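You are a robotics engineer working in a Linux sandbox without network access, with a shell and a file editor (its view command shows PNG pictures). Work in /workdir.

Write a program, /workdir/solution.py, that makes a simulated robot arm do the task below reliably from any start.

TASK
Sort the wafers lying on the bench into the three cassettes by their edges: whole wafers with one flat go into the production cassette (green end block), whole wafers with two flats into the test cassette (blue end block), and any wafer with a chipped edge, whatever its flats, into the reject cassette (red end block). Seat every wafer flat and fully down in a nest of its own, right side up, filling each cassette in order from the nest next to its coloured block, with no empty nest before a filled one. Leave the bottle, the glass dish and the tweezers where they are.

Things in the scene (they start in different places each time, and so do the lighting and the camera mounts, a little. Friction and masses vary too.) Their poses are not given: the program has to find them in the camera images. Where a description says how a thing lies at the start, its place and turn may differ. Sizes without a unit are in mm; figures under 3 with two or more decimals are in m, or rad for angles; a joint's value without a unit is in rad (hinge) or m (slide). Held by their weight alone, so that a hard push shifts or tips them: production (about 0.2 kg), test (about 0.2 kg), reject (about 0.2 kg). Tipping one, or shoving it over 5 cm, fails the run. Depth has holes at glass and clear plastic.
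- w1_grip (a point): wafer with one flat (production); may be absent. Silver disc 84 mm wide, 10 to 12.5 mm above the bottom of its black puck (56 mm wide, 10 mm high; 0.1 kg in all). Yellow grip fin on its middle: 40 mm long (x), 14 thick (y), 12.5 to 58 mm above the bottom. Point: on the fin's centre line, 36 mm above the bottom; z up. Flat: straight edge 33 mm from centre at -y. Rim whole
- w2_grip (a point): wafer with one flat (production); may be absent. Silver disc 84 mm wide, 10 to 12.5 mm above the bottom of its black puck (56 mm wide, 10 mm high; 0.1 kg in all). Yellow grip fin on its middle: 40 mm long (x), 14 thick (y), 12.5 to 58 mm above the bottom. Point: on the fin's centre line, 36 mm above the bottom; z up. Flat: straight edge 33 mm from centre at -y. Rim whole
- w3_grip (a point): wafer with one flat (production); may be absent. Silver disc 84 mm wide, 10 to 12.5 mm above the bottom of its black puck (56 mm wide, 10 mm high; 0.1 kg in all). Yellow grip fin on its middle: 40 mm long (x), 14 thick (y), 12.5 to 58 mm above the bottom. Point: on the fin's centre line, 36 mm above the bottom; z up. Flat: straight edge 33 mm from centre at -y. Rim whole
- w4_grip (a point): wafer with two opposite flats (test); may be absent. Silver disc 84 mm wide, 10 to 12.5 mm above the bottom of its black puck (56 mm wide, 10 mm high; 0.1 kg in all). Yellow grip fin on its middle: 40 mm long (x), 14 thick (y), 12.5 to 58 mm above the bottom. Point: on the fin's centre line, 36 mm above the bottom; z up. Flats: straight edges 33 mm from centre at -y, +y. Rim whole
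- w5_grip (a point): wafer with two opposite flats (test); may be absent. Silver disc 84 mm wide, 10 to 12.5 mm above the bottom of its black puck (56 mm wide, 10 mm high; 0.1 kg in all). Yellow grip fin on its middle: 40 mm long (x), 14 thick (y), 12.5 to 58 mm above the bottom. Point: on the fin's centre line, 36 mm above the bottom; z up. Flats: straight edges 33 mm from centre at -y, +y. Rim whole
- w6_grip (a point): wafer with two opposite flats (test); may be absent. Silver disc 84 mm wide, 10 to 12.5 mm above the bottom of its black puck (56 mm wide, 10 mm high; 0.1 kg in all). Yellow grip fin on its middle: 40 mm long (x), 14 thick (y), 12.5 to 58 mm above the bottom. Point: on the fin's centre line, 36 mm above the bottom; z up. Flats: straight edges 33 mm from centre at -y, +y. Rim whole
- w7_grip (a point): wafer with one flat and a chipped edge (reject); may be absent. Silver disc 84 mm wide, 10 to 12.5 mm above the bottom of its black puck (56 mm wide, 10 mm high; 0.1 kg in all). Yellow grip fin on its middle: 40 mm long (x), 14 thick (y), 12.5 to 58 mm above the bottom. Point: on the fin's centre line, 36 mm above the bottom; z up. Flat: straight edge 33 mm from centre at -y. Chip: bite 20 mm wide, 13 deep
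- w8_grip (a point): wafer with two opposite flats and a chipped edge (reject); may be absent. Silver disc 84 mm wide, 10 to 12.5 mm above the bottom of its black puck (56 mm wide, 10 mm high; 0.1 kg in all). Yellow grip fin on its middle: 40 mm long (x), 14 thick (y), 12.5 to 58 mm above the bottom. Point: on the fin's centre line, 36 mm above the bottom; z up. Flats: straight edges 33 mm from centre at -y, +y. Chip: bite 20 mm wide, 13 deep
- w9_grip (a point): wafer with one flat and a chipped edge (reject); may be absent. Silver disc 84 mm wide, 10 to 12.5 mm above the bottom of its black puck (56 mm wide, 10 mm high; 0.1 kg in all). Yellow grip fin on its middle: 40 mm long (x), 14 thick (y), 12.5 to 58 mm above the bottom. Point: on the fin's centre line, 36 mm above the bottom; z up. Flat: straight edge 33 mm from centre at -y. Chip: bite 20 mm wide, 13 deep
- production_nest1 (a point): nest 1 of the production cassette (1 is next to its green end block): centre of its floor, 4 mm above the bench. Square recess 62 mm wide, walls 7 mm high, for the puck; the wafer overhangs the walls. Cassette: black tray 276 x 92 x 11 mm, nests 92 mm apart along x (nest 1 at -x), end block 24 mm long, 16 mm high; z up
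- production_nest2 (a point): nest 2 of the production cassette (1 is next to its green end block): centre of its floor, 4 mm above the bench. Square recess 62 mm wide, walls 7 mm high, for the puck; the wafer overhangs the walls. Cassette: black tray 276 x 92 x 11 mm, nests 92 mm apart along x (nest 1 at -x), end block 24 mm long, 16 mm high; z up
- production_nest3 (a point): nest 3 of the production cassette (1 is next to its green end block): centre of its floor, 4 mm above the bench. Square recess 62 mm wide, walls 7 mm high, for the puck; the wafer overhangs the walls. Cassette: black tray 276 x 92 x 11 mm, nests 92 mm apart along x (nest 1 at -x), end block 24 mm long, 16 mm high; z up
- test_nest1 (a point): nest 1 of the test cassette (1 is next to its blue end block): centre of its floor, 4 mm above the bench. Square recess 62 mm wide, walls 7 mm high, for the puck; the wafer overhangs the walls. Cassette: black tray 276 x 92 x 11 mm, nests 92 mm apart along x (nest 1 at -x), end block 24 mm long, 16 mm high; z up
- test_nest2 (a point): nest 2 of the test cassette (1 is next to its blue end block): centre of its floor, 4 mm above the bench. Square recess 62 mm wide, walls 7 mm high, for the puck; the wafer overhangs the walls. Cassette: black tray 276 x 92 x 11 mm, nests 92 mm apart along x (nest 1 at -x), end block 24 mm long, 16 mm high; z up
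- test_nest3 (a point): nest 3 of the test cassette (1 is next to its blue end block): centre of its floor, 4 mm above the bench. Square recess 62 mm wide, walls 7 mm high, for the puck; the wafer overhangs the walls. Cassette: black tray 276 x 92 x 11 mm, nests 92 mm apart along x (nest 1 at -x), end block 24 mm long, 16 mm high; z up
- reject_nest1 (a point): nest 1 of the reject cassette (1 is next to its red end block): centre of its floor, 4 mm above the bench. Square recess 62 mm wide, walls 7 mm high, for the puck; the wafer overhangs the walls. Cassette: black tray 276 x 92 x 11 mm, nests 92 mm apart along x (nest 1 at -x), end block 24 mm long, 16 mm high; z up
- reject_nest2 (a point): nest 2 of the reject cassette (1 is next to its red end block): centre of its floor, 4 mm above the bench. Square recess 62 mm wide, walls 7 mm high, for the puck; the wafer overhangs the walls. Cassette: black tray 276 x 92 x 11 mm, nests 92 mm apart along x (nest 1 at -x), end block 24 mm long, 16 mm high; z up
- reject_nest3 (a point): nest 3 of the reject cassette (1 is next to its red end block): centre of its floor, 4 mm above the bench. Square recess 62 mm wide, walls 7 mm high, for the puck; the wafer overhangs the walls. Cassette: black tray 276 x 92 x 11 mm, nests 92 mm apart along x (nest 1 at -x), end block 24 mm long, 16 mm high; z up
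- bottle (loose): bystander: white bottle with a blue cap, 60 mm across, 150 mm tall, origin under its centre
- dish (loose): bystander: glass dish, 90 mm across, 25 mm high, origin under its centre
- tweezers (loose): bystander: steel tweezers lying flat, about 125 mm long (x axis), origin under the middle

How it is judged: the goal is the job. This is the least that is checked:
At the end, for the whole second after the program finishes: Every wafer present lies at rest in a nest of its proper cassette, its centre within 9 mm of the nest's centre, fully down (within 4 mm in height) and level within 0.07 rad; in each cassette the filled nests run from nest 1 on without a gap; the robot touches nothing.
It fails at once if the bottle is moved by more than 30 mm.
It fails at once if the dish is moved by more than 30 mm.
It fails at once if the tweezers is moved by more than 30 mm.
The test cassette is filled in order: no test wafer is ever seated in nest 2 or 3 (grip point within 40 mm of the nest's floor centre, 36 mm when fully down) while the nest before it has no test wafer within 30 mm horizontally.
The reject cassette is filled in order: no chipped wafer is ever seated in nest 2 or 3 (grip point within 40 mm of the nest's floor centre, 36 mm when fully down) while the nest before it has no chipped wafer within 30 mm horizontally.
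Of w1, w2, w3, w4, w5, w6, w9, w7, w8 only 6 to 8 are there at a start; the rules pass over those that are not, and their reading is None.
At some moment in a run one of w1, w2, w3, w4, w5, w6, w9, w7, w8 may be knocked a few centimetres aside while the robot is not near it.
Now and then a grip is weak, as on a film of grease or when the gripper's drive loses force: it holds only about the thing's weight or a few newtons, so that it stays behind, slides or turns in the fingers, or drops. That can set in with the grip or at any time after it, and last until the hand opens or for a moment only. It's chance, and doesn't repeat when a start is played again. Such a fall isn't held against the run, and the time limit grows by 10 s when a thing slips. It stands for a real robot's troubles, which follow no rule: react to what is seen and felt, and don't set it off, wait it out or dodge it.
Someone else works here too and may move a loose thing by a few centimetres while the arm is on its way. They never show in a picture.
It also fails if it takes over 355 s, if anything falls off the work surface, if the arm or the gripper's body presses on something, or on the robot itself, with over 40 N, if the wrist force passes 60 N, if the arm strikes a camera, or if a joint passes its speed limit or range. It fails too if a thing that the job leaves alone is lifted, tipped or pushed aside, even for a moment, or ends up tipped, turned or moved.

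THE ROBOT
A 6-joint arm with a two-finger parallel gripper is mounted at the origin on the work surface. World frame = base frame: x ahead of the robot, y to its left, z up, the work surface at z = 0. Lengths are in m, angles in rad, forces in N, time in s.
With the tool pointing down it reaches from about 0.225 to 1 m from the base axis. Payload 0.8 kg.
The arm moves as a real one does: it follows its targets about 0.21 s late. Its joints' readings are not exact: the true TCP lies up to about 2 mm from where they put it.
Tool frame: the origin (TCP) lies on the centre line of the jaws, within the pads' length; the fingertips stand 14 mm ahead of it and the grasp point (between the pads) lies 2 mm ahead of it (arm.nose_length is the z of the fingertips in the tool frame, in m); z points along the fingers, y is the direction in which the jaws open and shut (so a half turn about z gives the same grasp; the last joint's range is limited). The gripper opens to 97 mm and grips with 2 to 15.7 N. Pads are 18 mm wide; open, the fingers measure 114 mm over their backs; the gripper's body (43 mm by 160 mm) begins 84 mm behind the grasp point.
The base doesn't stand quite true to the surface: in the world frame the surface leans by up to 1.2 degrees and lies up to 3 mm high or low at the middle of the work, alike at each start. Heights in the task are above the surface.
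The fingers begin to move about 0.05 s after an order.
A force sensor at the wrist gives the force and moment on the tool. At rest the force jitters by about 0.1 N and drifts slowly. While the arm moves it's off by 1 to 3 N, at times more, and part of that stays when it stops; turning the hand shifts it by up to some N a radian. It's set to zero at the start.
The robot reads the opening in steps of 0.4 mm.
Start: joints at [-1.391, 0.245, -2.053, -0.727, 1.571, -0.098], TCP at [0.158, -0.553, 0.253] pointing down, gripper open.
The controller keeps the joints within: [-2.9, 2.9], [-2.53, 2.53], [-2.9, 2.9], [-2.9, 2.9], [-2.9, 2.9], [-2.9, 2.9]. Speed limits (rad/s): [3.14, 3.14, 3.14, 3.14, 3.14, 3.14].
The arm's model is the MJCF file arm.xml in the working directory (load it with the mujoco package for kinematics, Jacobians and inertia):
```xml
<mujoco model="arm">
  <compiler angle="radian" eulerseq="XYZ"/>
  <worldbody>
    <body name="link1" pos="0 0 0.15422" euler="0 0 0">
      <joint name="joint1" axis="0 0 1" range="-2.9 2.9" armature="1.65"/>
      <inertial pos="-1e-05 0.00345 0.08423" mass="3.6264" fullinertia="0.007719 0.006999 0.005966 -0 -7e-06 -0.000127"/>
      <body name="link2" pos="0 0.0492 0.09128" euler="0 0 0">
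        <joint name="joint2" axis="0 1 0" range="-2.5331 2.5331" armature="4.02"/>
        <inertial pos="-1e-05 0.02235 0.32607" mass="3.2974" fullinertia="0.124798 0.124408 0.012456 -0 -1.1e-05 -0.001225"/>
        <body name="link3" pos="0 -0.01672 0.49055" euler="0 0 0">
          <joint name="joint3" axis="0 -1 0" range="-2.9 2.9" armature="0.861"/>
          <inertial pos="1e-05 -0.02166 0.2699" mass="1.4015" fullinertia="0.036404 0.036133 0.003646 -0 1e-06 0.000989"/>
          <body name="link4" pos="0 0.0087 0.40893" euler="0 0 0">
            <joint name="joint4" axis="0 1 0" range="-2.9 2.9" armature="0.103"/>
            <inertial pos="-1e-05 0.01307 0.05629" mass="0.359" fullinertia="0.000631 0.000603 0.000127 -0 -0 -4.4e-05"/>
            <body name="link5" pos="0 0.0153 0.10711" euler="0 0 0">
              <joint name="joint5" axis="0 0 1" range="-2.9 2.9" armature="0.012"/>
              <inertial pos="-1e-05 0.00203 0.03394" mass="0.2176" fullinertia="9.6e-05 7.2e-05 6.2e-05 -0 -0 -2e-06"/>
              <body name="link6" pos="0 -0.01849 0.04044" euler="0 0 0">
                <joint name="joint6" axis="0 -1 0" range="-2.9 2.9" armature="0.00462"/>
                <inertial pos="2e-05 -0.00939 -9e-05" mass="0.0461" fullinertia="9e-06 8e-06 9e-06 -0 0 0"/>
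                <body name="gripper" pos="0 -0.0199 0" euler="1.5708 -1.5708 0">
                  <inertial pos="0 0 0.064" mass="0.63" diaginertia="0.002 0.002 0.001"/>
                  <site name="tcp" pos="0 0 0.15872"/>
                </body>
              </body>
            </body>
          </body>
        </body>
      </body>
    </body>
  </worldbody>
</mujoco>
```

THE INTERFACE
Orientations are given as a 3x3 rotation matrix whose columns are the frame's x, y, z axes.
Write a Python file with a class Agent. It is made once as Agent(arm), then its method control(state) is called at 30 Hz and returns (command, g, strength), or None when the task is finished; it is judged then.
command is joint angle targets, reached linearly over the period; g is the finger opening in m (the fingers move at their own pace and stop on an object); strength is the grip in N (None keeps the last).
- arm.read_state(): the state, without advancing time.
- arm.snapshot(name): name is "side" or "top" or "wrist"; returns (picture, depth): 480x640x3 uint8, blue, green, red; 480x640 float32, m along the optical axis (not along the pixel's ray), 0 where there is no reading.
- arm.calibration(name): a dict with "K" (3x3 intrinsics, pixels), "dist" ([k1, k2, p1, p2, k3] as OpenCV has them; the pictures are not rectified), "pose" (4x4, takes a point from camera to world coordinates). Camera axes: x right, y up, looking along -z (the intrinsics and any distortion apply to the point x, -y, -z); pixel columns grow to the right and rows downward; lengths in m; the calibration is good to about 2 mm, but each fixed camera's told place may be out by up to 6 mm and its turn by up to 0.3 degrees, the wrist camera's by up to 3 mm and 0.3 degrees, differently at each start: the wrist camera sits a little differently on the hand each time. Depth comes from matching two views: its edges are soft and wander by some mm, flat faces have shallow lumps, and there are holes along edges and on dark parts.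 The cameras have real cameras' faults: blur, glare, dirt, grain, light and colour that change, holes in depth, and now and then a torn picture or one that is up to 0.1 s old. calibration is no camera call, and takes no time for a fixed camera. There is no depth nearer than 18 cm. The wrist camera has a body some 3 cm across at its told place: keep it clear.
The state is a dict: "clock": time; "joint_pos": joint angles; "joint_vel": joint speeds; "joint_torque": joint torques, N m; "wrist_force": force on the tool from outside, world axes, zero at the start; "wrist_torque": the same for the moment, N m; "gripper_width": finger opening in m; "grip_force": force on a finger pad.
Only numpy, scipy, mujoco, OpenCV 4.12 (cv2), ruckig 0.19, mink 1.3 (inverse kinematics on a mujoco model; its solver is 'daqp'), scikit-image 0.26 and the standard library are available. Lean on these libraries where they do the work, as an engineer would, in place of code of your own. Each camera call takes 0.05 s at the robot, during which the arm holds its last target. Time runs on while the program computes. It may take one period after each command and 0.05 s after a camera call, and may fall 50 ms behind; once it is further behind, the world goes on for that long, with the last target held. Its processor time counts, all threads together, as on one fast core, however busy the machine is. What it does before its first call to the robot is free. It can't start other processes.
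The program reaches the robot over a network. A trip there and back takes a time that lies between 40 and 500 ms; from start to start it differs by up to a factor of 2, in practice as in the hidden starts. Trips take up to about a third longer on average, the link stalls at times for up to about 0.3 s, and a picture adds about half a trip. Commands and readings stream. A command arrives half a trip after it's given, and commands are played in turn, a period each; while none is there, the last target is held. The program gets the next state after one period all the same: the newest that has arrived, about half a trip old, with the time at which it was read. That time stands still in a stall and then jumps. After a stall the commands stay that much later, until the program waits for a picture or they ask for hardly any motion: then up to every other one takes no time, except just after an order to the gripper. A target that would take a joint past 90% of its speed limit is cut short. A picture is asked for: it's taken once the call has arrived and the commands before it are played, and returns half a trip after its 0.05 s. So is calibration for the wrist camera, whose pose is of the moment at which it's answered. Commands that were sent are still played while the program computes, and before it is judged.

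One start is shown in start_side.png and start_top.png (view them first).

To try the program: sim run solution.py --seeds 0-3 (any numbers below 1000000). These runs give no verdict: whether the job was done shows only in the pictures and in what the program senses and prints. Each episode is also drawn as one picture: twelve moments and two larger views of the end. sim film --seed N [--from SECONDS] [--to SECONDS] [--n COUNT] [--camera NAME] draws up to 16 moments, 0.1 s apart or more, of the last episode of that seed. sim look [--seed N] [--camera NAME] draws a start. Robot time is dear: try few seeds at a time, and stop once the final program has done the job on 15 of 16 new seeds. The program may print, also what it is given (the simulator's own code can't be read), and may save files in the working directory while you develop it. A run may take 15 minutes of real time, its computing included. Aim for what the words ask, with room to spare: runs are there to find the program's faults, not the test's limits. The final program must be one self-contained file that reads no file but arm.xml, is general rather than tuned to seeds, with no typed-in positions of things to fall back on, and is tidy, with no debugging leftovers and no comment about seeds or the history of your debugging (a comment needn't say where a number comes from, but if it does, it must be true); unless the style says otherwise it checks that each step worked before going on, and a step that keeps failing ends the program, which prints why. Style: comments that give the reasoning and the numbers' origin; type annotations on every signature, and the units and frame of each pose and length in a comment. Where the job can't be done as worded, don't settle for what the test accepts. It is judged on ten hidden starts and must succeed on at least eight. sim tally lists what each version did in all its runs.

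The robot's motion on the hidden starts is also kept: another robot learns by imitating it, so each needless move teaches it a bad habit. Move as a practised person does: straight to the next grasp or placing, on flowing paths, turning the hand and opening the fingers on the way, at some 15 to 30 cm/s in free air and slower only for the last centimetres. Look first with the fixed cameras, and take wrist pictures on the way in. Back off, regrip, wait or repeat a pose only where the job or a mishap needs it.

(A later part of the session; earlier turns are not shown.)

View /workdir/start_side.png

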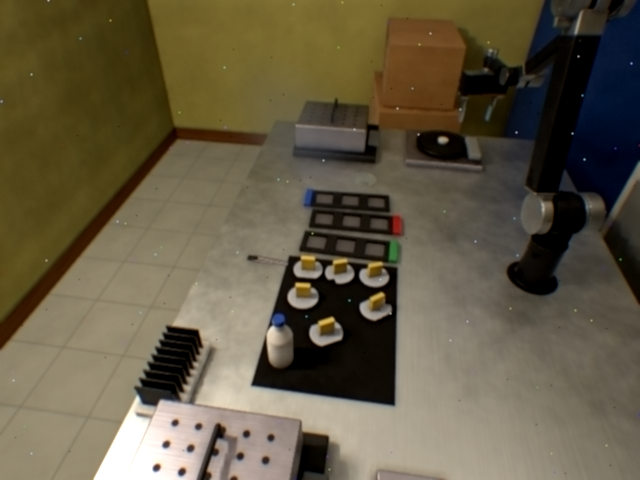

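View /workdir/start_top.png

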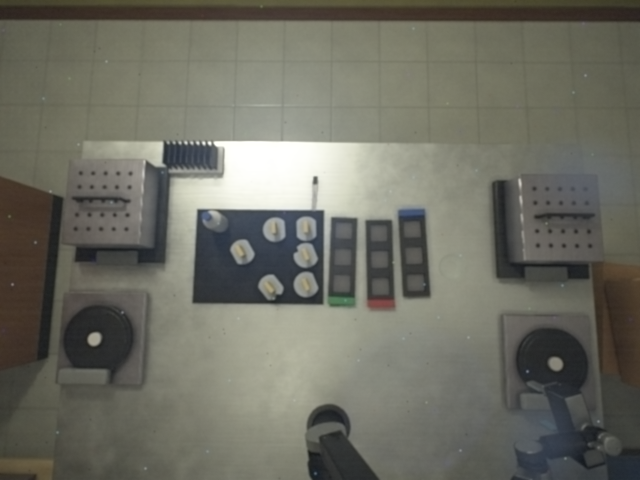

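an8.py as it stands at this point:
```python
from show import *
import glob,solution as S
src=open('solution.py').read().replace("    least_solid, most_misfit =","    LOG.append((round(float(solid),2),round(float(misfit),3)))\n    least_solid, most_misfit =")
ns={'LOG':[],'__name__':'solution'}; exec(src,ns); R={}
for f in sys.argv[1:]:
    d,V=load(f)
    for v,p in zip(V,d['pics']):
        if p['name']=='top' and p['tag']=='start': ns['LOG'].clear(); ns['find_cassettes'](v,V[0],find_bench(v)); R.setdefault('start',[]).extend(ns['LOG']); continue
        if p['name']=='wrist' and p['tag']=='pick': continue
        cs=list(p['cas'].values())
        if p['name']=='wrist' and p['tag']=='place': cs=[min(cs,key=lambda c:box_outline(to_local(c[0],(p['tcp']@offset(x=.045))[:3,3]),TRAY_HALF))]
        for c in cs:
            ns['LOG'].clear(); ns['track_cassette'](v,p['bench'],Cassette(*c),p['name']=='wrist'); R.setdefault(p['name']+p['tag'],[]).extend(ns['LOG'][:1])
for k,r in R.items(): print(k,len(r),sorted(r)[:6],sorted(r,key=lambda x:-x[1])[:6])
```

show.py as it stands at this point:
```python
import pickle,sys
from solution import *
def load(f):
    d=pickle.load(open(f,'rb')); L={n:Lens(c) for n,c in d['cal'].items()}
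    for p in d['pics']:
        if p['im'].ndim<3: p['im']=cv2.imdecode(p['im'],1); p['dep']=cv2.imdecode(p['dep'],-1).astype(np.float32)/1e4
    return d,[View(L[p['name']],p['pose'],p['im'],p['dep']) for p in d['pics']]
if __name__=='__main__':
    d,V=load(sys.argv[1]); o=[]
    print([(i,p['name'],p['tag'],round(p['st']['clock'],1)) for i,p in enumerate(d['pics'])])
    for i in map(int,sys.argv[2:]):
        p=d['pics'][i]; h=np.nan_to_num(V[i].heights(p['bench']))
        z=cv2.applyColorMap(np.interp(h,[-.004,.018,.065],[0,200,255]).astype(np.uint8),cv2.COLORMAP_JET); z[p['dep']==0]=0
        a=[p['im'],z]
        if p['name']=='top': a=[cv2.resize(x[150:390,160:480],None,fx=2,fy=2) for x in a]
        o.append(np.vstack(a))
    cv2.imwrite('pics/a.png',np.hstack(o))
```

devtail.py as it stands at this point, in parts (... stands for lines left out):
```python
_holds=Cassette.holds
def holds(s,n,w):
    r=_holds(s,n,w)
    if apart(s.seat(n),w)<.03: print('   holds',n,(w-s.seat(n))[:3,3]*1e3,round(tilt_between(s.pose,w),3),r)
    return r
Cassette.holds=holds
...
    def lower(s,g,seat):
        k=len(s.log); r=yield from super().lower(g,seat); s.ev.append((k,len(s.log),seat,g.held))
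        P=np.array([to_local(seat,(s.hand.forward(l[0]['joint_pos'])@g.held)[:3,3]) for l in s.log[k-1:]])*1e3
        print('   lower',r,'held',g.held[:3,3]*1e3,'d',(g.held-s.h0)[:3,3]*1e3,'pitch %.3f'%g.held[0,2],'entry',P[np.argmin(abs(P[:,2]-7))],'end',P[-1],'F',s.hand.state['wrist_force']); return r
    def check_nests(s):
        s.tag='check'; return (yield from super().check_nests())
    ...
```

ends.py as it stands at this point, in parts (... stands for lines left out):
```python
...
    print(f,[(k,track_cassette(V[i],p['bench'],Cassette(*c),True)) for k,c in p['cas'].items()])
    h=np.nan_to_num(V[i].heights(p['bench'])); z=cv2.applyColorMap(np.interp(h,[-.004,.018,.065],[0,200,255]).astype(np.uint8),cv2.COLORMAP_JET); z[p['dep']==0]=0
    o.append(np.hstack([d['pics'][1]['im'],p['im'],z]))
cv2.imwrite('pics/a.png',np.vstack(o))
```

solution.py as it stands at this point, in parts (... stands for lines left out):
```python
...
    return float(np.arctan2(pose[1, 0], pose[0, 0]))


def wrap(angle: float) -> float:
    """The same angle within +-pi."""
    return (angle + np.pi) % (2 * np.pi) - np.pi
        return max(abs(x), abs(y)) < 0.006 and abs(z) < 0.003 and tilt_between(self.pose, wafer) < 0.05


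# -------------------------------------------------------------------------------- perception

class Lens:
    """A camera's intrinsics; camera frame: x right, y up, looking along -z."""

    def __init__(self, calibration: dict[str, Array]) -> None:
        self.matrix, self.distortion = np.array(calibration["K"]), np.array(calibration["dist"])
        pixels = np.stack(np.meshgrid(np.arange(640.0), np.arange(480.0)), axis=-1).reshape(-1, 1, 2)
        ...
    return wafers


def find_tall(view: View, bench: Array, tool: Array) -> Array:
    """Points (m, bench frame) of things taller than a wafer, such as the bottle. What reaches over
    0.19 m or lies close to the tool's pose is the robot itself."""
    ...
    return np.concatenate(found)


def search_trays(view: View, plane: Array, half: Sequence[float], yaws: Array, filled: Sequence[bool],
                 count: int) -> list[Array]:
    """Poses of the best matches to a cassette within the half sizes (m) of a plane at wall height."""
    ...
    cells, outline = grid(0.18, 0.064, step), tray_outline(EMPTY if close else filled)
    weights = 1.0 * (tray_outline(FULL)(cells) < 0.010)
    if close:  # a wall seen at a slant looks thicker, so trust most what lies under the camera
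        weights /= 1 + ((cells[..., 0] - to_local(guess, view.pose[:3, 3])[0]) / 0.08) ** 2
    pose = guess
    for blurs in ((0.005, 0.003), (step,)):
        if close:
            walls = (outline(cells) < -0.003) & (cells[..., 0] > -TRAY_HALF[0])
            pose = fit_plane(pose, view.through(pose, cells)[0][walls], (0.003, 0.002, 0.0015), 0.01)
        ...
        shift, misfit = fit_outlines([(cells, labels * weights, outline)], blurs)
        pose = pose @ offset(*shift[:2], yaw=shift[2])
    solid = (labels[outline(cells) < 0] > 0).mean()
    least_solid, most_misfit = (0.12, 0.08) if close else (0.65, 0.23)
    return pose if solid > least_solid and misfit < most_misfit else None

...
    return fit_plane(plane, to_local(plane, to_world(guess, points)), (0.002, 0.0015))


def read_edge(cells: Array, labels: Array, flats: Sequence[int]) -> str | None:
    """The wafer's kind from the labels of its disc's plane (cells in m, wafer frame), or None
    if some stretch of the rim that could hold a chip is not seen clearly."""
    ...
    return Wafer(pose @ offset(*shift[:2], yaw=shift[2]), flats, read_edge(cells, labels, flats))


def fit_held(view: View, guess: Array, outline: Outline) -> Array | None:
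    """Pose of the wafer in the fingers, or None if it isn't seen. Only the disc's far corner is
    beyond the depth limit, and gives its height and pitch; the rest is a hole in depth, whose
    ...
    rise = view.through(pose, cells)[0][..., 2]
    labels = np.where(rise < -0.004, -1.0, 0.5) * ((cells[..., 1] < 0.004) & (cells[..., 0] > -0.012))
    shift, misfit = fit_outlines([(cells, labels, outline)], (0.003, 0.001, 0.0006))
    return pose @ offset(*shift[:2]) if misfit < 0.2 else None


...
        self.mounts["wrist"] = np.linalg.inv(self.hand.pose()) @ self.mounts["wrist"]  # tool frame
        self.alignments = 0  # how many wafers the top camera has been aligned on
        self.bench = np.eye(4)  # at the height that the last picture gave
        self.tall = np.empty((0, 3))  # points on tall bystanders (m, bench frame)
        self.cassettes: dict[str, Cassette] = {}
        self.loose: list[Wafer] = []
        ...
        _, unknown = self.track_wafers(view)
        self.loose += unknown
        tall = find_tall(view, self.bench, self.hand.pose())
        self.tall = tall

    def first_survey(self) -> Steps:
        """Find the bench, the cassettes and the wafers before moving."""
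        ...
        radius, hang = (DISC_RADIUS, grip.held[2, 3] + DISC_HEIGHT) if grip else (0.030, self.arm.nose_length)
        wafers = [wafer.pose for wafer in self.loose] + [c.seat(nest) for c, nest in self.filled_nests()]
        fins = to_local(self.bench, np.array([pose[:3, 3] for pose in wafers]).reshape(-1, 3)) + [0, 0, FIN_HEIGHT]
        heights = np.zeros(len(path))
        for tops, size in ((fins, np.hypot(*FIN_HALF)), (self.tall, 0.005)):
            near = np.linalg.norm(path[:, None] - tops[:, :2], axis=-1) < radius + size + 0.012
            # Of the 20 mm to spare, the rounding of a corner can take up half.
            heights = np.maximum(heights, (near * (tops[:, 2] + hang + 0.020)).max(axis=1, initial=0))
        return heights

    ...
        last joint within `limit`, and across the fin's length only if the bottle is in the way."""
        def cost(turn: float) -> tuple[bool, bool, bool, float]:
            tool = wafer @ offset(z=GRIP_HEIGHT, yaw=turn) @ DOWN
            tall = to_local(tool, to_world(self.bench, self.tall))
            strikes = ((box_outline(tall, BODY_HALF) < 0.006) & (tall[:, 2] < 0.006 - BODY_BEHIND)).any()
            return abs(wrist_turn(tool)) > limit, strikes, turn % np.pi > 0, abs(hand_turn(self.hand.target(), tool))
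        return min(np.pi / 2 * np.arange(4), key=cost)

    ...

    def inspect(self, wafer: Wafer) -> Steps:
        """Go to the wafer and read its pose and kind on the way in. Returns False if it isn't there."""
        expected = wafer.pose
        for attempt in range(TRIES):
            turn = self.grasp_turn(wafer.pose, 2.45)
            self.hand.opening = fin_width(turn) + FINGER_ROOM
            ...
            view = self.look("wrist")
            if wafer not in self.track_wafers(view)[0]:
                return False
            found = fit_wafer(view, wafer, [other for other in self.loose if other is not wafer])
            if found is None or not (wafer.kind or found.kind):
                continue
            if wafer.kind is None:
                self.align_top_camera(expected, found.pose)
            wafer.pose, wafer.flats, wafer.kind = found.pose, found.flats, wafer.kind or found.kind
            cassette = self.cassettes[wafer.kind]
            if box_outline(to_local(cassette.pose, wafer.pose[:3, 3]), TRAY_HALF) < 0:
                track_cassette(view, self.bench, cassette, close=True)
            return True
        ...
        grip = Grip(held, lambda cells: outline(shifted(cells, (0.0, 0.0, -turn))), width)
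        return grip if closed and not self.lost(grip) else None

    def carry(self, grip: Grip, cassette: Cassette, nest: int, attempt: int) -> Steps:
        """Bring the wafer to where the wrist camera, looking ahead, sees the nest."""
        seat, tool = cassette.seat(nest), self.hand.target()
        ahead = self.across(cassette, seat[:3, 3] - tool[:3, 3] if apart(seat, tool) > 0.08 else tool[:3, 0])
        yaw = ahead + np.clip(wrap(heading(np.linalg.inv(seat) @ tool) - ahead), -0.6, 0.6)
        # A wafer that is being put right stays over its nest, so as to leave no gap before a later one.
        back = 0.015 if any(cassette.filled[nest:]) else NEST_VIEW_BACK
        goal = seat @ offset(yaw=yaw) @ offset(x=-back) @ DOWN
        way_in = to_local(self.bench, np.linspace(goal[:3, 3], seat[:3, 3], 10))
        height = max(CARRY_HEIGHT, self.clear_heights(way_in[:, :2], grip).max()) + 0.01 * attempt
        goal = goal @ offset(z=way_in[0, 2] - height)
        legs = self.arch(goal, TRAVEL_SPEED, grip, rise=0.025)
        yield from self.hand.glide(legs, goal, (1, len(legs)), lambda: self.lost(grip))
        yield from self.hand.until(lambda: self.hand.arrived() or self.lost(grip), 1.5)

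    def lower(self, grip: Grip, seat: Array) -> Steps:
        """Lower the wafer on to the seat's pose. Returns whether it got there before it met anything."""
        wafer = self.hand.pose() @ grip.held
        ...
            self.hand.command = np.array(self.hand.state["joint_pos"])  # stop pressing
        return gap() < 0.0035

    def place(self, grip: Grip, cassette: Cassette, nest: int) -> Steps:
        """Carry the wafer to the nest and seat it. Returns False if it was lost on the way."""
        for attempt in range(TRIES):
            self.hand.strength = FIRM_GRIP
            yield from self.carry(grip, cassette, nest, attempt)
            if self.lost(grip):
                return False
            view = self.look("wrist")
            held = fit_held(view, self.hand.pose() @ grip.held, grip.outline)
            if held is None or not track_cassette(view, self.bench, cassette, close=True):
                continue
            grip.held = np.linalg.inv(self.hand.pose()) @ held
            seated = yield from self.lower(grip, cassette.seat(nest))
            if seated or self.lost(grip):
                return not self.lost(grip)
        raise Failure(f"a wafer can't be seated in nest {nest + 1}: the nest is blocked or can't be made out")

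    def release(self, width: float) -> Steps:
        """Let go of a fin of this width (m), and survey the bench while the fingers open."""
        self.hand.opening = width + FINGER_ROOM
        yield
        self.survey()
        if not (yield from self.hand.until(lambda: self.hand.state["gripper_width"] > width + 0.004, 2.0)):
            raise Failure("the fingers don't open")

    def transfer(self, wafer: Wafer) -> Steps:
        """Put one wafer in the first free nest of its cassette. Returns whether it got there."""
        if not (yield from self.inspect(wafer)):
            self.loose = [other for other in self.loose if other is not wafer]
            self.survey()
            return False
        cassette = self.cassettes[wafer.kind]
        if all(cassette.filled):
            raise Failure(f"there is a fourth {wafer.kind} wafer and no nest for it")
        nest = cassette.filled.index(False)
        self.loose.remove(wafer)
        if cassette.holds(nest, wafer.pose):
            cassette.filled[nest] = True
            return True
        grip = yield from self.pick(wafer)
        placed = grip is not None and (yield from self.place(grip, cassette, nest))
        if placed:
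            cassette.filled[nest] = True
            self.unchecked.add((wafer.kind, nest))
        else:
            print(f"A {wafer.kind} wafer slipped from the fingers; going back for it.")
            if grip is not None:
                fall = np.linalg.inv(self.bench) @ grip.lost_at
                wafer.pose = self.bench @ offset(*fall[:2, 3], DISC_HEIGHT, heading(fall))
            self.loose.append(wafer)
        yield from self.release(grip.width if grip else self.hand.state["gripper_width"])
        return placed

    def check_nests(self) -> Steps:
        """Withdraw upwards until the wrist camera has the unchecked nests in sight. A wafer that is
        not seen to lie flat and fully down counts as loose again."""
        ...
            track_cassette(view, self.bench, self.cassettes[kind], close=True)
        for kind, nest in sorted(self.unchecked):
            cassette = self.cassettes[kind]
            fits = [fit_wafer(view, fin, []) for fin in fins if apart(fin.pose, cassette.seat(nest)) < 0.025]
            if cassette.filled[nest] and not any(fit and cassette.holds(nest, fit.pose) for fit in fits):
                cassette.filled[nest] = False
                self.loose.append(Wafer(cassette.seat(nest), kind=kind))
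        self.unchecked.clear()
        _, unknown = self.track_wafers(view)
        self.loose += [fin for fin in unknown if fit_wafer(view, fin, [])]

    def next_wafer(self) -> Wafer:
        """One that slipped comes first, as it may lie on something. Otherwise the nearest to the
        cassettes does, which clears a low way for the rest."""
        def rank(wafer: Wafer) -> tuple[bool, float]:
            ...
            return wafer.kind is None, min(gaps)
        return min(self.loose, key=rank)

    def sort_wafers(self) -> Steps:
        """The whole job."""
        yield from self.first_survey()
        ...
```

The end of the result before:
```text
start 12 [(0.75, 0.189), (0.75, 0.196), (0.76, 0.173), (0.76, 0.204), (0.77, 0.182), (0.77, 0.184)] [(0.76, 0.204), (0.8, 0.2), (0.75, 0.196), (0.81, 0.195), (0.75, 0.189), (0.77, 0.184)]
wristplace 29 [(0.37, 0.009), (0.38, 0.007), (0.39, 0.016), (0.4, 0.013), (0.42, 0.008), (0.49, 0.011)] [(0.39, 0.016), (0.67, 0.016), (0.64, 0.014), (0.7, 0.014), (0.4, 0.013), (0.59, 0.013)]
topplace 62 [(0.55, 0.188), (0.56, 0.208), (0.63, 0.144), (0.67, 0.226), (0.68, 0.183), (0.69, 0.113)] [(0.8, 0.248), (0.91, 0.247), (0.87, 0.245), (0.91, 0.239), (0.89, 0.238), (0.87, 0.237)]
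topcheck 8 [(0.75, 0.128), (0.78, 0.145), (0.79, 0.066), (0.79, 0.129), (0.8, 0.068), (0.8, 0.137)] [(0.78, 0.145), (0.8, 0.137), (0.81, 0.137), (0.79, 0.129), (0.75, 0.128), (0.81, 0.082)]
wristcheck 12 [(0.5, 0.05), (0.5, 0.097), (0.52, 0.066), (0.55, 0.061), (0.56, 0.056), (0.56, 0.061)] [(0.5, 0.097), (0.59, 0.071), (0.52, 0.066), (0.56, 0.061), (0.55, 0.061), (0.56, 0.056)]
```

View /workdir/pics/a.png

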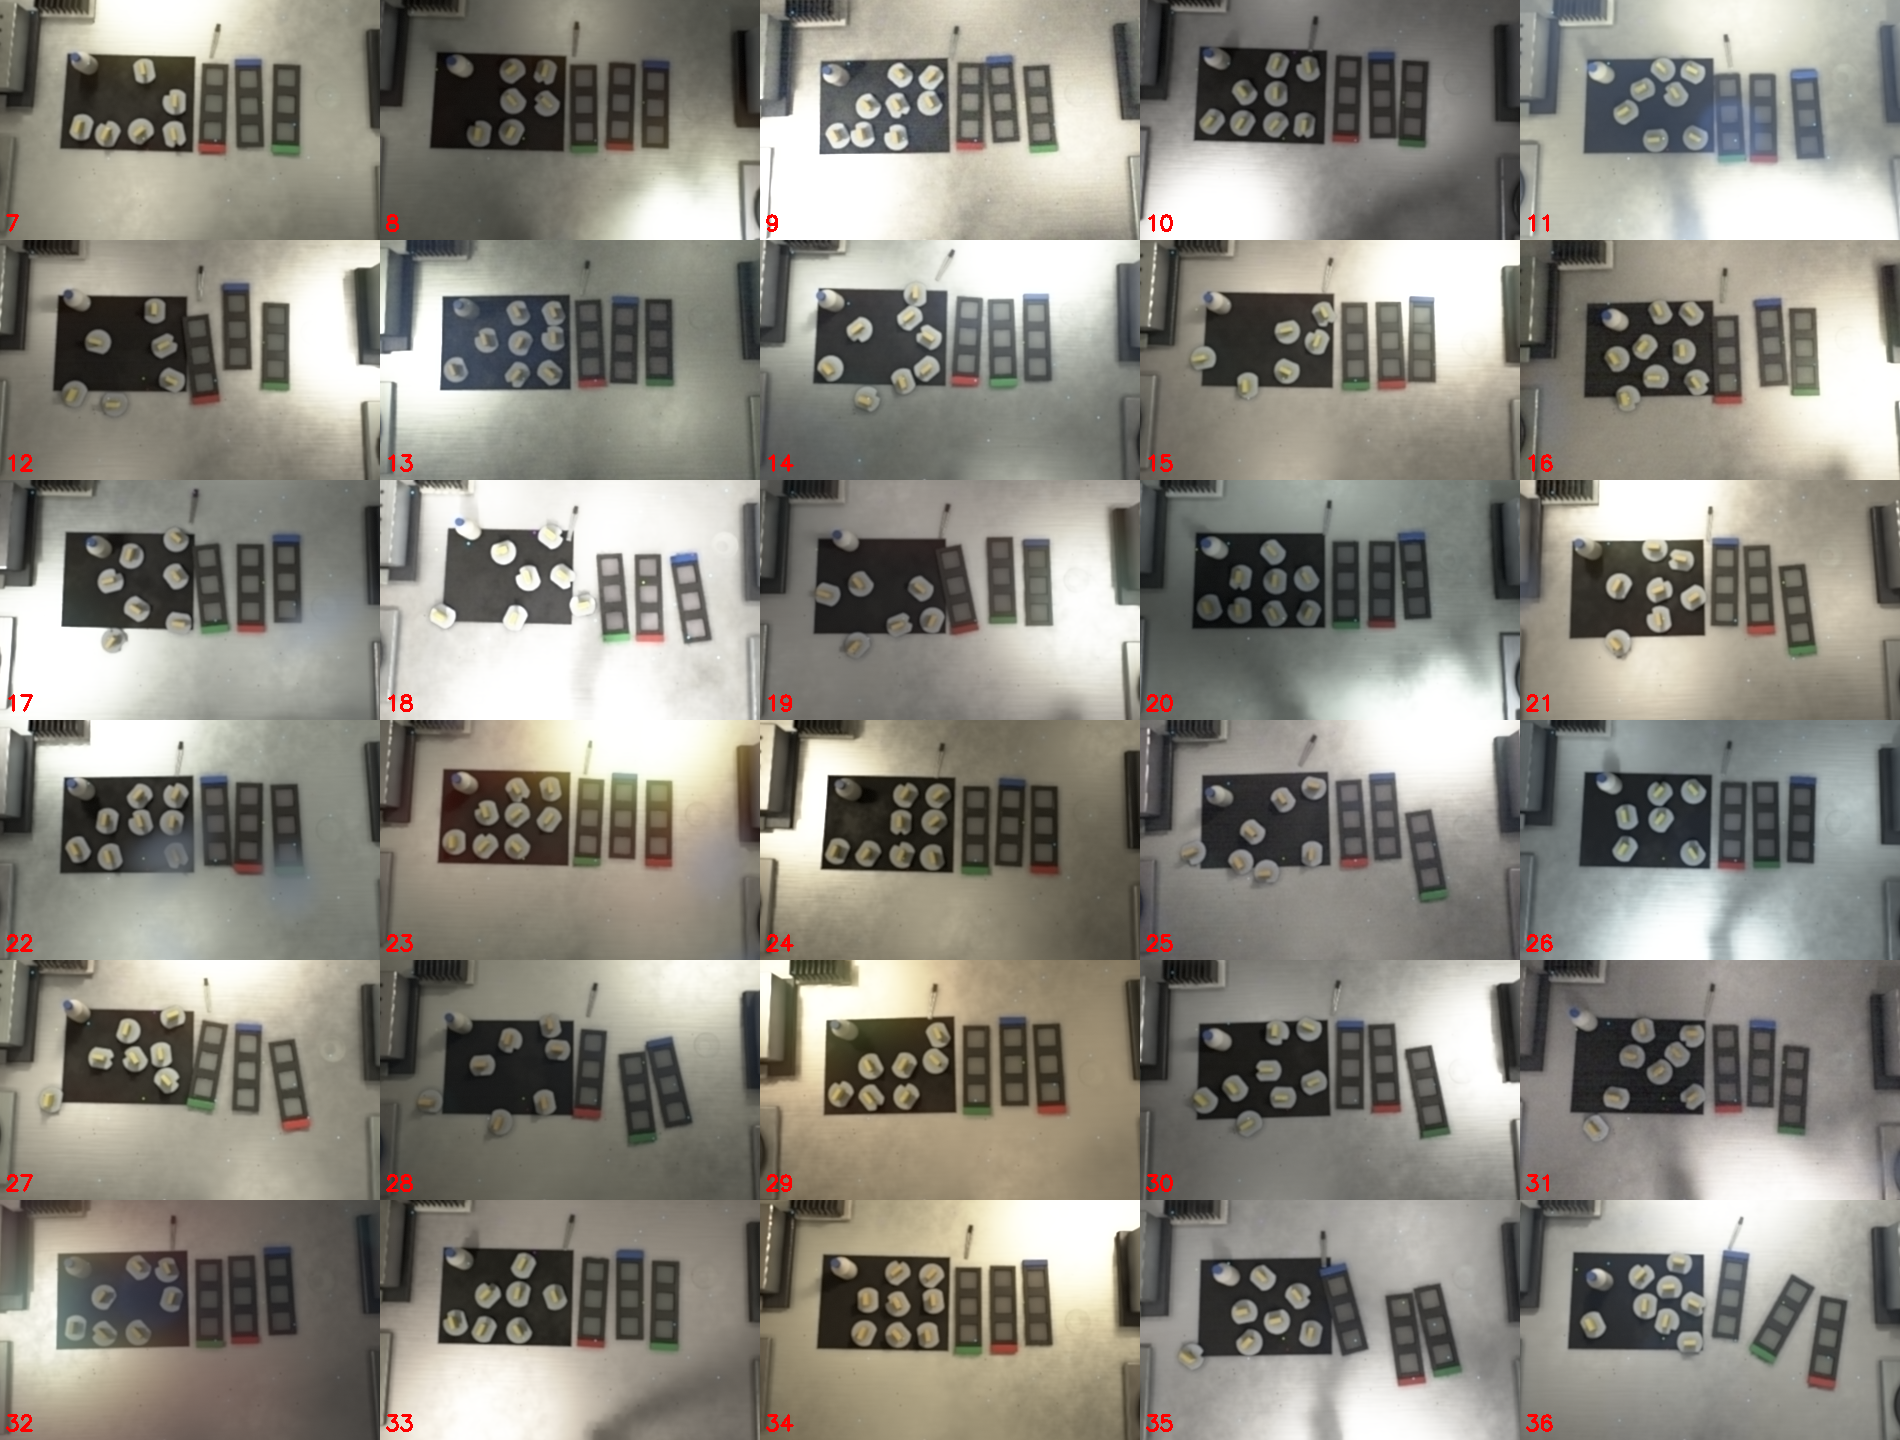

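```bash
cd /workdir; python - <<'E'
s=open('solution.py').read()
def rep(a,b,n=1):
    global s
    assert s.count(a)>=1,a
    s=s.replace(a,b)
def block(a,b,t):
    global s
    i=s.index(a); j=s.index(b,i); s=s[:i]+t+s[j:]

block("def read_edge(","def fit_held(",'''def disc_labels(view: View, pose: Array, others: Sequence[Wafer]) -> Array:
    """Labels as in `View.labels` for DISC_CELLS at the wafer's pose, with weaker evidence added:
    +0.5 or -0.3 for a depth hole that looks like disc or like mat, CROWDED for what may be a neighbour."""
    points, colours = view.through(pose, DISC_CELLS)
    labels, grey = view.labels(pose, DISC_CELLS), colours.mean(axis=-1)
    light = np.median(grey[labels > 0]) if (labels > 0).any() else 0.0
    # Bare steel can be as bright as the disc, so a hole must outshine all the ground within 15 mm.
    # Strong colour means that a fin or a finger pad is in the way.
    ground = cv2.dilate(cv2.erode(grey * (labels < 0), np.ones((4, 4))), np.ones((31, 31)))
    holes = np.isnan(points[..., 2]) & (np.ptp(colours, axis=-1) < 0.25 * grey + 10) & (ground < 0.65 * light)
    labels[holes & (grey > (ground + light) / 2)] = 0.5
    labels[holes & (grey < ground + 0.15 * (light - ground))] = -0.3
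    # A cassette's black wall, 1.5 mm lower, or another disc may lie right against a flat.
    crowded = (points[..., 2] < -0.0008) & (grey < 0.6 * light)
    for other in others:
        crowded |= np.linalg.norm(DISC_CELLS - to_local(pose, other.pose[:3, 3])[:2], axis=-1) < DISC_RADIUS
    labels[crowded & (labels > 0)] = CROWDED
    return labels


def fit_wafer(view: View, rough: Array, others: Sequence[Wafer]) -> Array | None:
    """A wafer's full pose from a rough one and a wrist picture, or None if the shape doesn't match."""
    pose = find_disc_plane(view, rough)
    if pose is None:
        return None
    crest = to_local(pose, to_world(rough, np.array([0, 0, FIN_HEIGHT])))
    pose = pose @ offset(*crest[:2])
    labels, fin_cells = disc_labels(view, pose, others), grid(0.036, 0.026, 0.001)
    fin = (fin_cells, view.labels(pose @ offset(z=FIN_HEIGHT), fin_cells, 0.004, 0.005), fin_outline)
    if (fin[1] > 0).sum() < 60 or (labels < 0).sum() < 500:
        return None
    fits = {flats: fit_outlines([(DISC_CELLS, labels, disc_outline(flats)), fin], (0.004, 0.002, 0.001))
            for flats in ((-1,), (1,), (-1, 1))}
    flats = min(fits, key=lambda sides: fits[sides][1])
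    shift = fits[flats][0]
    missing = (labels[disc_outline(flats)(shifted(DISC_CELLS, shift)) < -0.002] == -1).mean()
    return pose @ offset(*shift[:2], yaw=shift[2]) if missing < 0.06 else None  # a chip takes about 0.03


def read_edge(labels: Array) -> tuple[tuple[int, ...], str | None]:
    """The sides (sign of y) that have a flat and the wafer's kind, from `disc_labels` at its pose.
    The kind is None while a stretch of the rim that could decide it has not been seen."""
    x, y = DISC_CELLS[..., 0], DISC_CELLS[..., 1]
    flats, sure = [], True
    for side in (-1, 1):
        cap = labels[(np.hypot(x, y) < DISC_RADIUS - 0.0015) & (side * y > FLAT_DISTANCE + 0.0015)]
        solid, missing = (cap >= 0.5).mean(), (cap == -1).mean()
        if missing > 0.2 or (solid < 0.15 and (cap != 0).mean() > 0.8):
            flats.append(side)
        elif solid < 0.25 or missing > 0.08:
            sure = False
    # A chip, 20 mm wide and 13 deep, takes at least 15 degrees out of the band 1.5 to 6 mm in from the rim.
    inset = -disc_outline(flats)(DISC_CELLS)
    band = (inset > 0.0015) & (inset < 0.006)
    away = abs(wrap(np.arctan2(y, x)[band] - np.radians(np.arange(0, 360, 3))[:, None]))
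    narrow, wide = away < np.radians(7.5), away < np.radians(10)
    missing = (narrow @ (1.0 * (labels[band] == -1)) / narrow.sum(axis=1)).max()
    solid = (wide @ (1.0 * (labels[band] > 0)) / wide.sum(axis=1)).min()
    if sure and missing > 0.45:
        return tuple(flats), "reject"
    if sure and flats and missing < 0.25 and solid > 0.2:
        return tuple(flats), "production" if len(flats) == 1 else "test"
    return tuple(flats), None


''')
rep('''# -------------------------------------------------------------------------------- perception
''','''# -------------------------------------------------------------------------------- perception

DISC_CELLS = grid(0.058, 0.058, 0.001)  # m, wafer frame
CROWDED = 0.2  # label for a surface level with a disc that may belong to something else

''')
rep("def wrap(angle: float) -> float:","def wrap(angle: float | Array) -> float | Array:")
rep("    return pose @ offset(*shift[:2]) if misfit < 0.2 else None",'''    # The camera sees the near edge's 2.5 mm thickness at about 10 degrees, which adds 0.5 mm to the outline.
    return pose @ offset(shift[0] - 0.0005, shift[1]) if misfit < 0.2 else None


def nest_blocked(view: View, seat: Array) -> bool:
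    """Whether something is seen to lie in or over the nest with this seat pose."""
    return (view.labels(seat, grid(0.026, 0.026, 0.002), below=0.007, above=0.012) > 0).mean() > 0.1''')
rep("(0.12, 0.08) if close else (0.65, 0.23)","(0.12, 0.08) if close else (0.62, 0.30)")
rep("""/ 0.08) ** 2
""","""/ 0.08) ** 2
        for nest in np.flatnonzero(filled):  # the soft edge of a disc passes through the walls' height
            weights *= np.hypot(cells[..., 0] - (nest - 1) * NEST_PITCH, cells[..., 1]) > DISC_RADIUS
""")
block("def find_tall(","def search_trays(",'''def find_tall(view: View, bench: Array, tool: Array) -> list[Array]:
    """Points (m, bench frame) on each thing that is taller than a wafer, such as the bottle. What
    reaches over 0.19 m, or lies under the gripper's body at the tool's pose, is the robot itself."""
    heights = view.heights(bench)
    things = []
    for pixels in blobs(heights > 0.07, 20):
        points = view.points[pixels][::1 + len(pixels[0]) // 400]
        if 0.11 < heights[pixels].max() < 0.19 and box_outline(to_local(tool, points.mean(axis=0)), BODY_HALF) > 0.02:
            things.append(to_local(bench, points))
    return things


''')
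rep("self.tall = np.empty((0, 3))  # points on tall bystanders","self.tall: list[Array] = []  # points on each tall bystander")
rep("""        self.tall = tall
""","""        self.tall = tall + [old for old in self.tall  # those that the arm hides
                            if all(np.linalg.norm(old.mean(axis=0) - new.mean(axis=0)) > 0.1 for new in tall)]
""")
rep('''        heights = np.zeros(len(path))
        for tops, size in ((fins, np.hypot(*FIN_HALF)), (self.tall, 0.005)):
            near = np.linalg.norm(path[:, None] - tops[:, :2], axis=-1) < radius + size + 0.012
''','''        tall = np.concatenate([np.empty((0, 3)), *self.tall])
        heights = np.zeros(len(path))
        for tops, reach, under in ((fins, radius + np.hypot(*FIN_HALF), hang), (tall, radius + 0.005, hang),
                                   (tall, np.hypot(*BODY_HALF), -BODY_BEHIND)):
            near = np.linalg.norm(path[:, None] - tops[:, :2], axis=-1) < reach + 0.012
''')
rep("tops[:, 2] + hang + 0.020","tops[:, 2] + under + 0.020")
rep('''            tall = to_local(tool, to_world(self.bench, self.tall))
            strikes = ((box_outline(tall, BODY_HALF) < 0.006) & (tall[:, 2] < 0.006 - BODY_BEHIND)).any()
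''','''            things = (to_local(tool, to_world(self.bench, points)) for points in self.tall)
            strikes = any(((box_outline(p, BODY_HALF) < 0.010) & (p[:, 2] < 0.008 - BODY_BEHIND)).any() for p in things)
''')
rep("        expected = wafer.pose\n","        expected, edge = wafer.pose, np.zeros(DISC_CELLS.shape[:2])\n")
block("            found = fit_wafer(view, wafer,","            cassette = self.cassettes[wafer.kind]\n            if box",'''            others = [other for other in self.loose if other is not wafer]
            pose = fit_wafer(view, wafer.pose, others)
            if pose is None:
                continue
            # Keep the frame the same way round, so that earlier pictures can fill this one's gaps.
            wafer.pose = pose if pose[:3, 0] @ expected[:3, 0] > 0 else pose @ offset(yaw=np.pi)
            if attempt == 0 and wafer.kind is None:
                self.align_top_camera(expected, wafer.pose)
            labels = disc_labels(view, wafer.pose, others)
            expected, edge = wafer.pose, np.where(abs(labels) >= abs(edge), labels, edge)
            wafer.flats, kind = read_edge(edge)
            wafer.kind = wafer.kind or kind
            if wafer.kind is None:
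                continue
''')
rep("back = 0.015 if any(cassette.filled[nest:]) else","back = 0.015 if apart(seat, tool) < 0.03 else")
block("    def place(","    def release(",'''    def place(self, grip: Grip, cassette: Cassette, nest: int) -> Steps:
        """Carry the wafer to the nest and seat it. Returns False if it was lost or won't go in."""
        for attempt in range(TRIES - 1):
            self.hand.strength = FIRM_GRIP
            yield from self.carry(grip, self.nest_view(grip, cassette, nest) @ offset(z=-0.01 * attempt))
            if self.lost(grip):
                break
            view = self.look("wrist")
            held = fit_held(view, self.hand.pose() @ grip.held, grip.outline)
            found = track_cassette(view, self.bench, cassette, close=True)
            if held is not None and found and not self.lost(grip) and not nest_blocked(view, cassette.seat(nest)):
                grip.held = np.linalg.inv(self.hand.pose()) @ held
                if (yield from self.lower(grip, cassette.seat(nest))):
                    return True
            if self.lost(grip):
                break
        return False

    def put_back(self, grip: Grip, pose: Array) -> Steps:
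        """Set the wafer down again at the pose it was taken from."""
        self.hand.strength = FIRM_GRIP
        yield from self.carry(grip, pose @ offset(z=CARRY_HEIGHT, yaw=self.grasp_turn(pose, 2.45)) @ DOWN)
        if not self.lost(grip):
            yield from self.lower(grip, pose)

''')
rep('''    def carry(self, grip: Grip, cassette: Cassette, nest: int, attempt: int) -> Steps:
        """Bring the wafer to where the wrist camera, looking ahead, sees the nest."""''','''    def nest_view(self, grip: Grip, cassette: Cassette, nest: int) -> Array:
        """The tool pose on the way to the nest from which the wrist camera, looking ahead, sees it.
        The puck is round, so the hand turns no more than that takes."""''')
rep(''').max()) + 0.01 * attempt
        goal = goal @ offset(z=way_in[0, 2] - height)
''',''').max())
        return goal @ offset(z=way_in[0, 2] - height)

    def carry(self, grip: Grip, goal: Array) -> Steps:
        """Lift the wafer and take it to the goal tool pose, stopping short if it is lost."""
''')
block("        else:\n            print(f\"A {wafer.kind}","        yield from self.release(grip",'''        else:
            blocked = grip is not None and not self.lost(grip)
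            print(f"A {wafer.kind} wafer", "won't go into its nest." if blocked else "slipped from the fingers.")
            if blocked:
                yield from self.put_back(grip, wafer.pose)
            if grip is not None and self.lost(grip):
                fall = np.linalg.inv(self.bench) @ grip.lost_at
                wafer.pose = self.bench @ offset(*fall[:2, 3], DISC_HEIGHT, heading(fall))
            self.loose.insert(0, wafer)
''')
rep('''self.hand.state["gripper_width"])
        return placed
''','''self.hand.state["gripper_width"])
        if not placed and blocked and self.unchecked:  # a neighbour may have been knocked across the nest
            yield from self.check_nests()
''')
rep(" of its cassette. Returns whether it got there."," of its cassette; after a mishap it is loose again.")
rep("            self.survey()\n            return False\n","            self.survey()\n            return\n")
rep("            cassette.filled[nest] = True\n            return True\n","            cassette.filled[nest] = True\n            return\n")
rep("fit_wafer(view, fin, []) for","fit_wafer(view, fin.pose, []) for")
rep("any(fit and cassette.holds(nest, fit.pose) for","any(fit is not None and cassette.holds(nest, fit) for")
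rep("if fit_wafer(view, fin, [])]","if fit_wafer(view, fin.pose, []) is not None]")
block('        """One that slipped comes first','    def sort_wafers','''        """One that was handled before comes first, as it may lie on something. Otherwise the nearest
        to the cassettes does, which clears a low way for the rest."""
        def gap(wafer: Wafer) -> float:
            return min(box_outline(to_local(c.pose, wafer.pose[:3, 3]), TRAY_HALF) for c in self.cassettes.values())
        return next((wafer for wafer in self.loose if wafer.kind), None) or min(self.loose, key=gap)

''')
open('solution.py','w').write(s)
s=open('devtail.py').read()
block("    def carry(","    def lower(",'''    def carry(s,g,goal):
        if s.tag=='place': print('   RETRY place')
        s.tag='place'; s.h0=g.held.copy()
        return (yield from super().carry(g,goal))
''')
rep("        print('   lower'","        if not r or abs(g.held-s.h0)[[0,2],3].max()>.0015 or abs(g.held[0,2])>.02: print('   lower'")
rep("    if apart(s.seat(n),w)<.03: print(","    if apart(s.seat(n),w)<.03: print(")
rep("round(tilt_between(s.pose,w),3),r)","round(tilt_between(s.pose,w),3),'' if r else 'BAD',end='')")
rep("'   holds',","' |',")
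open('devtail.py','w').write(s)
E
python an8.py data/r_1425*.pkl
cat > an9.py <<'E'
from show import *
src=open('solution.py').read().replace("    if sure and missing > 0.45:","    LOG.append(('rim',round(float(missing),2),round(float(solid),2)))\n    if sure and missing > 0.45:").replace("        if missing > 0.2 or","        LOG.append((round(float(solid),2),round(float(missing),2)))\n        if missing > 0.2 or")
ns={'LOG':[],'__name__':'solution'}; exec(src,ns); ims=[]
for f in sys.argv[1:]:
    d,V=load(f)
    for v,p in zip(V,d['pics']):
        if p['name']=='wrist' and p['tag']=='pick':
            fs=find_fins(v,p['bench']); 
            if not fs: continue
            t=min(fs,key=lambda w:apart(w.pose,p['tcp']@offset(x=.045))); o=[w for w in fs if w is not t]; P=fit_wafer(v,t.pose,o)
            if P is None: print('NOFIT'); continue
            l=disc_labels(v,P,o); ns['LOG'].clear(); r=ns['read_edge'](l); L=ns['LOG']
            if r[1] is None or .1<L[2][1]<.7 or (r[1]!='reject' and L[2][2]<.6) or any(max(c)<.6 or min(c)>.03 for c in L[:2]): print(f,len(ims),r,L)
            im=np.vstack([np.dstack([127+127*l]*3),255*(v.through(P,DISC_CELLS)[1]/255)**.7]).astype(np.uint8); cv2.putText(im,str(len(ims))+str(r[1]),(2,12),0,.45,(0,0,255)); ims.append(im)
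while len(ims)%15: ims.append(ims[0]*0)
cv2.imwrite('pics/a.png',np.vstack([np.hstack(ims[i:i+15]) for i in range(0,len(ims),15)]))
E
python an9.py data/r_*.pkl
python - <<'E'
from show import *
d,V=load('data/r_14256.pkl'); b=find_bench(V[1])
for t in find_tall(V[1],b,d['pics'][1]['tcp']):
    c=t[t[:,2]>t[:,2].max()-.01].mean(0); print(c,len(t),[(z,np.linalg.norm(t[t[:,2]>z/1e3,:2]-c[:2],axis=1).max(initial=0).round(3)) for z in (80,100,110,115,120,130,140)])
d,V=load('data/r_7058.pkl')
for i in range(25,29):
    c=Cassette(d['pics'][15]['cas']['test'][0],[False,True,True]); print(track_cassette(V[i],d['pics'][i]['bench'],c,True),c.seat(0)[:3,3],nest_blocked(V[i],c.seat(0)),nest_blocked(V[i],c.seat(1)))
E
```

View /workdir/pics/a.png

```text
start 12 [(0.75, 0.189), (0.75, 0.196), (0.76, 0.173), (0.76, 0.204), (0.77, 0.182), (0.77, 0.184)] [(0.76, 0.204), (0.8, 0.2), (0.75, 0.196), (0.81, 0.195), (0.75, 0.189), (0.77, 0.184)]
wristplace 29 [(0.37, 0.008), (0.38, 0.007), (0.39, 0.012), (0.4, 0.011), (0.42, 0.006), (0.49, 0.01)] [(0.67, 0.016), (0.64, 0.014), (0.7, 0.014), (0.59, 0.013), (0.39, 0.012), (0.4, 0.011)]
topplace 62 [(0.55, 0.188), (0.56, 0.208), (0.63, 0.144), (0.67, 0.226), (0.68, 0.183), (0.69, 0.113)] [(0.8, 0.248), (0.91, 0.247), (0.87, 0.245), (0.91, 0.239), (0.89, 0.238), (0.87, 0.237)]
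topcheck 8 [(0.75, 0.128), (0.78, 0.145), (0.79, 0.066), (0.79, 0.129), (0.8, 0.068), (0.8, 0.137)] [(0.78, 0.145), (0.8, 0.137), (0.81, 0.137), (0.79, 0.129), (0.75, 0.128), (0.81, 0.082)]
wristcheck 12 [(0.49, 0.074), (0.5, 0.038), (0.53, 0.043), (0.55, 0.044), (0.56, 0.046), (0.56, 0.053)] [(0.49, 0.074), (0.59, 0.059), (0.56, 0.053), (0.56, 0.046), (0.55, 0.044), (0.53, 0.043)]
data/r_14251.pkl 6 ((-1,), 'production') [(0.0, 0.51), (1.0, 0.0), ('rim', 0.04, 0.97)]
data/r_14252.pkl 13 ((-1, 1), 'reject') [(0.0, 0.86), (0.0, 0.53), ('rim', 1.0, 0.0)]
data/r_14254.pkl 19 ((-1, 1), 'test') [(0.0, 0.86), (0.0, 0.13), ('rim', 0.0, 0.62)]
data/r_14256.pkl 29 ((-1,), 'production') [(0.0, 0.93), (1.0, 0.0), ('rim', 0.0, 0.4)]
[0.71692141 0.72311826 0.16425698] 385 [(80, np.float64(0.185)), (100, np.float64(0.185)), (110, np.float64(0.183)), (115, np.float64(0.183)), (120, np.float64(0.183)), (130, np.float64(0.167)), (140, np.float64(0.072))]
[ 0.68161079 -0.7147076   0.16248614] 389 [(80, np.float64(0.186)), (100, np.float64(0.186)), (110, np.float64(0.186)), (115, np.float64(0.175)), (120, np.float64(0.175)), (130, np.float64(0.169)), (140, np.float64(0.107))]
[0.67697903 0.36719964 0.14762542] 285 [(80, np.float64(0.031)), (100, np.float64(0.028)), (110, np.float64(0.025)), (115, np.float64(0.025)), (120, np.float64(0.022)), (130, np.float64(0.019)), (140, np.float64(0.013))]
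True [ 0.65542023 -0.16155311  0.02068169] False True
True [ 0.65574176 -0.16237002  0.02072492] False True
True [ 0.65579155 -0.16239461  0.02070592] False True
True [ 0.65616792 -0.16241305  0.02089205] False True
```

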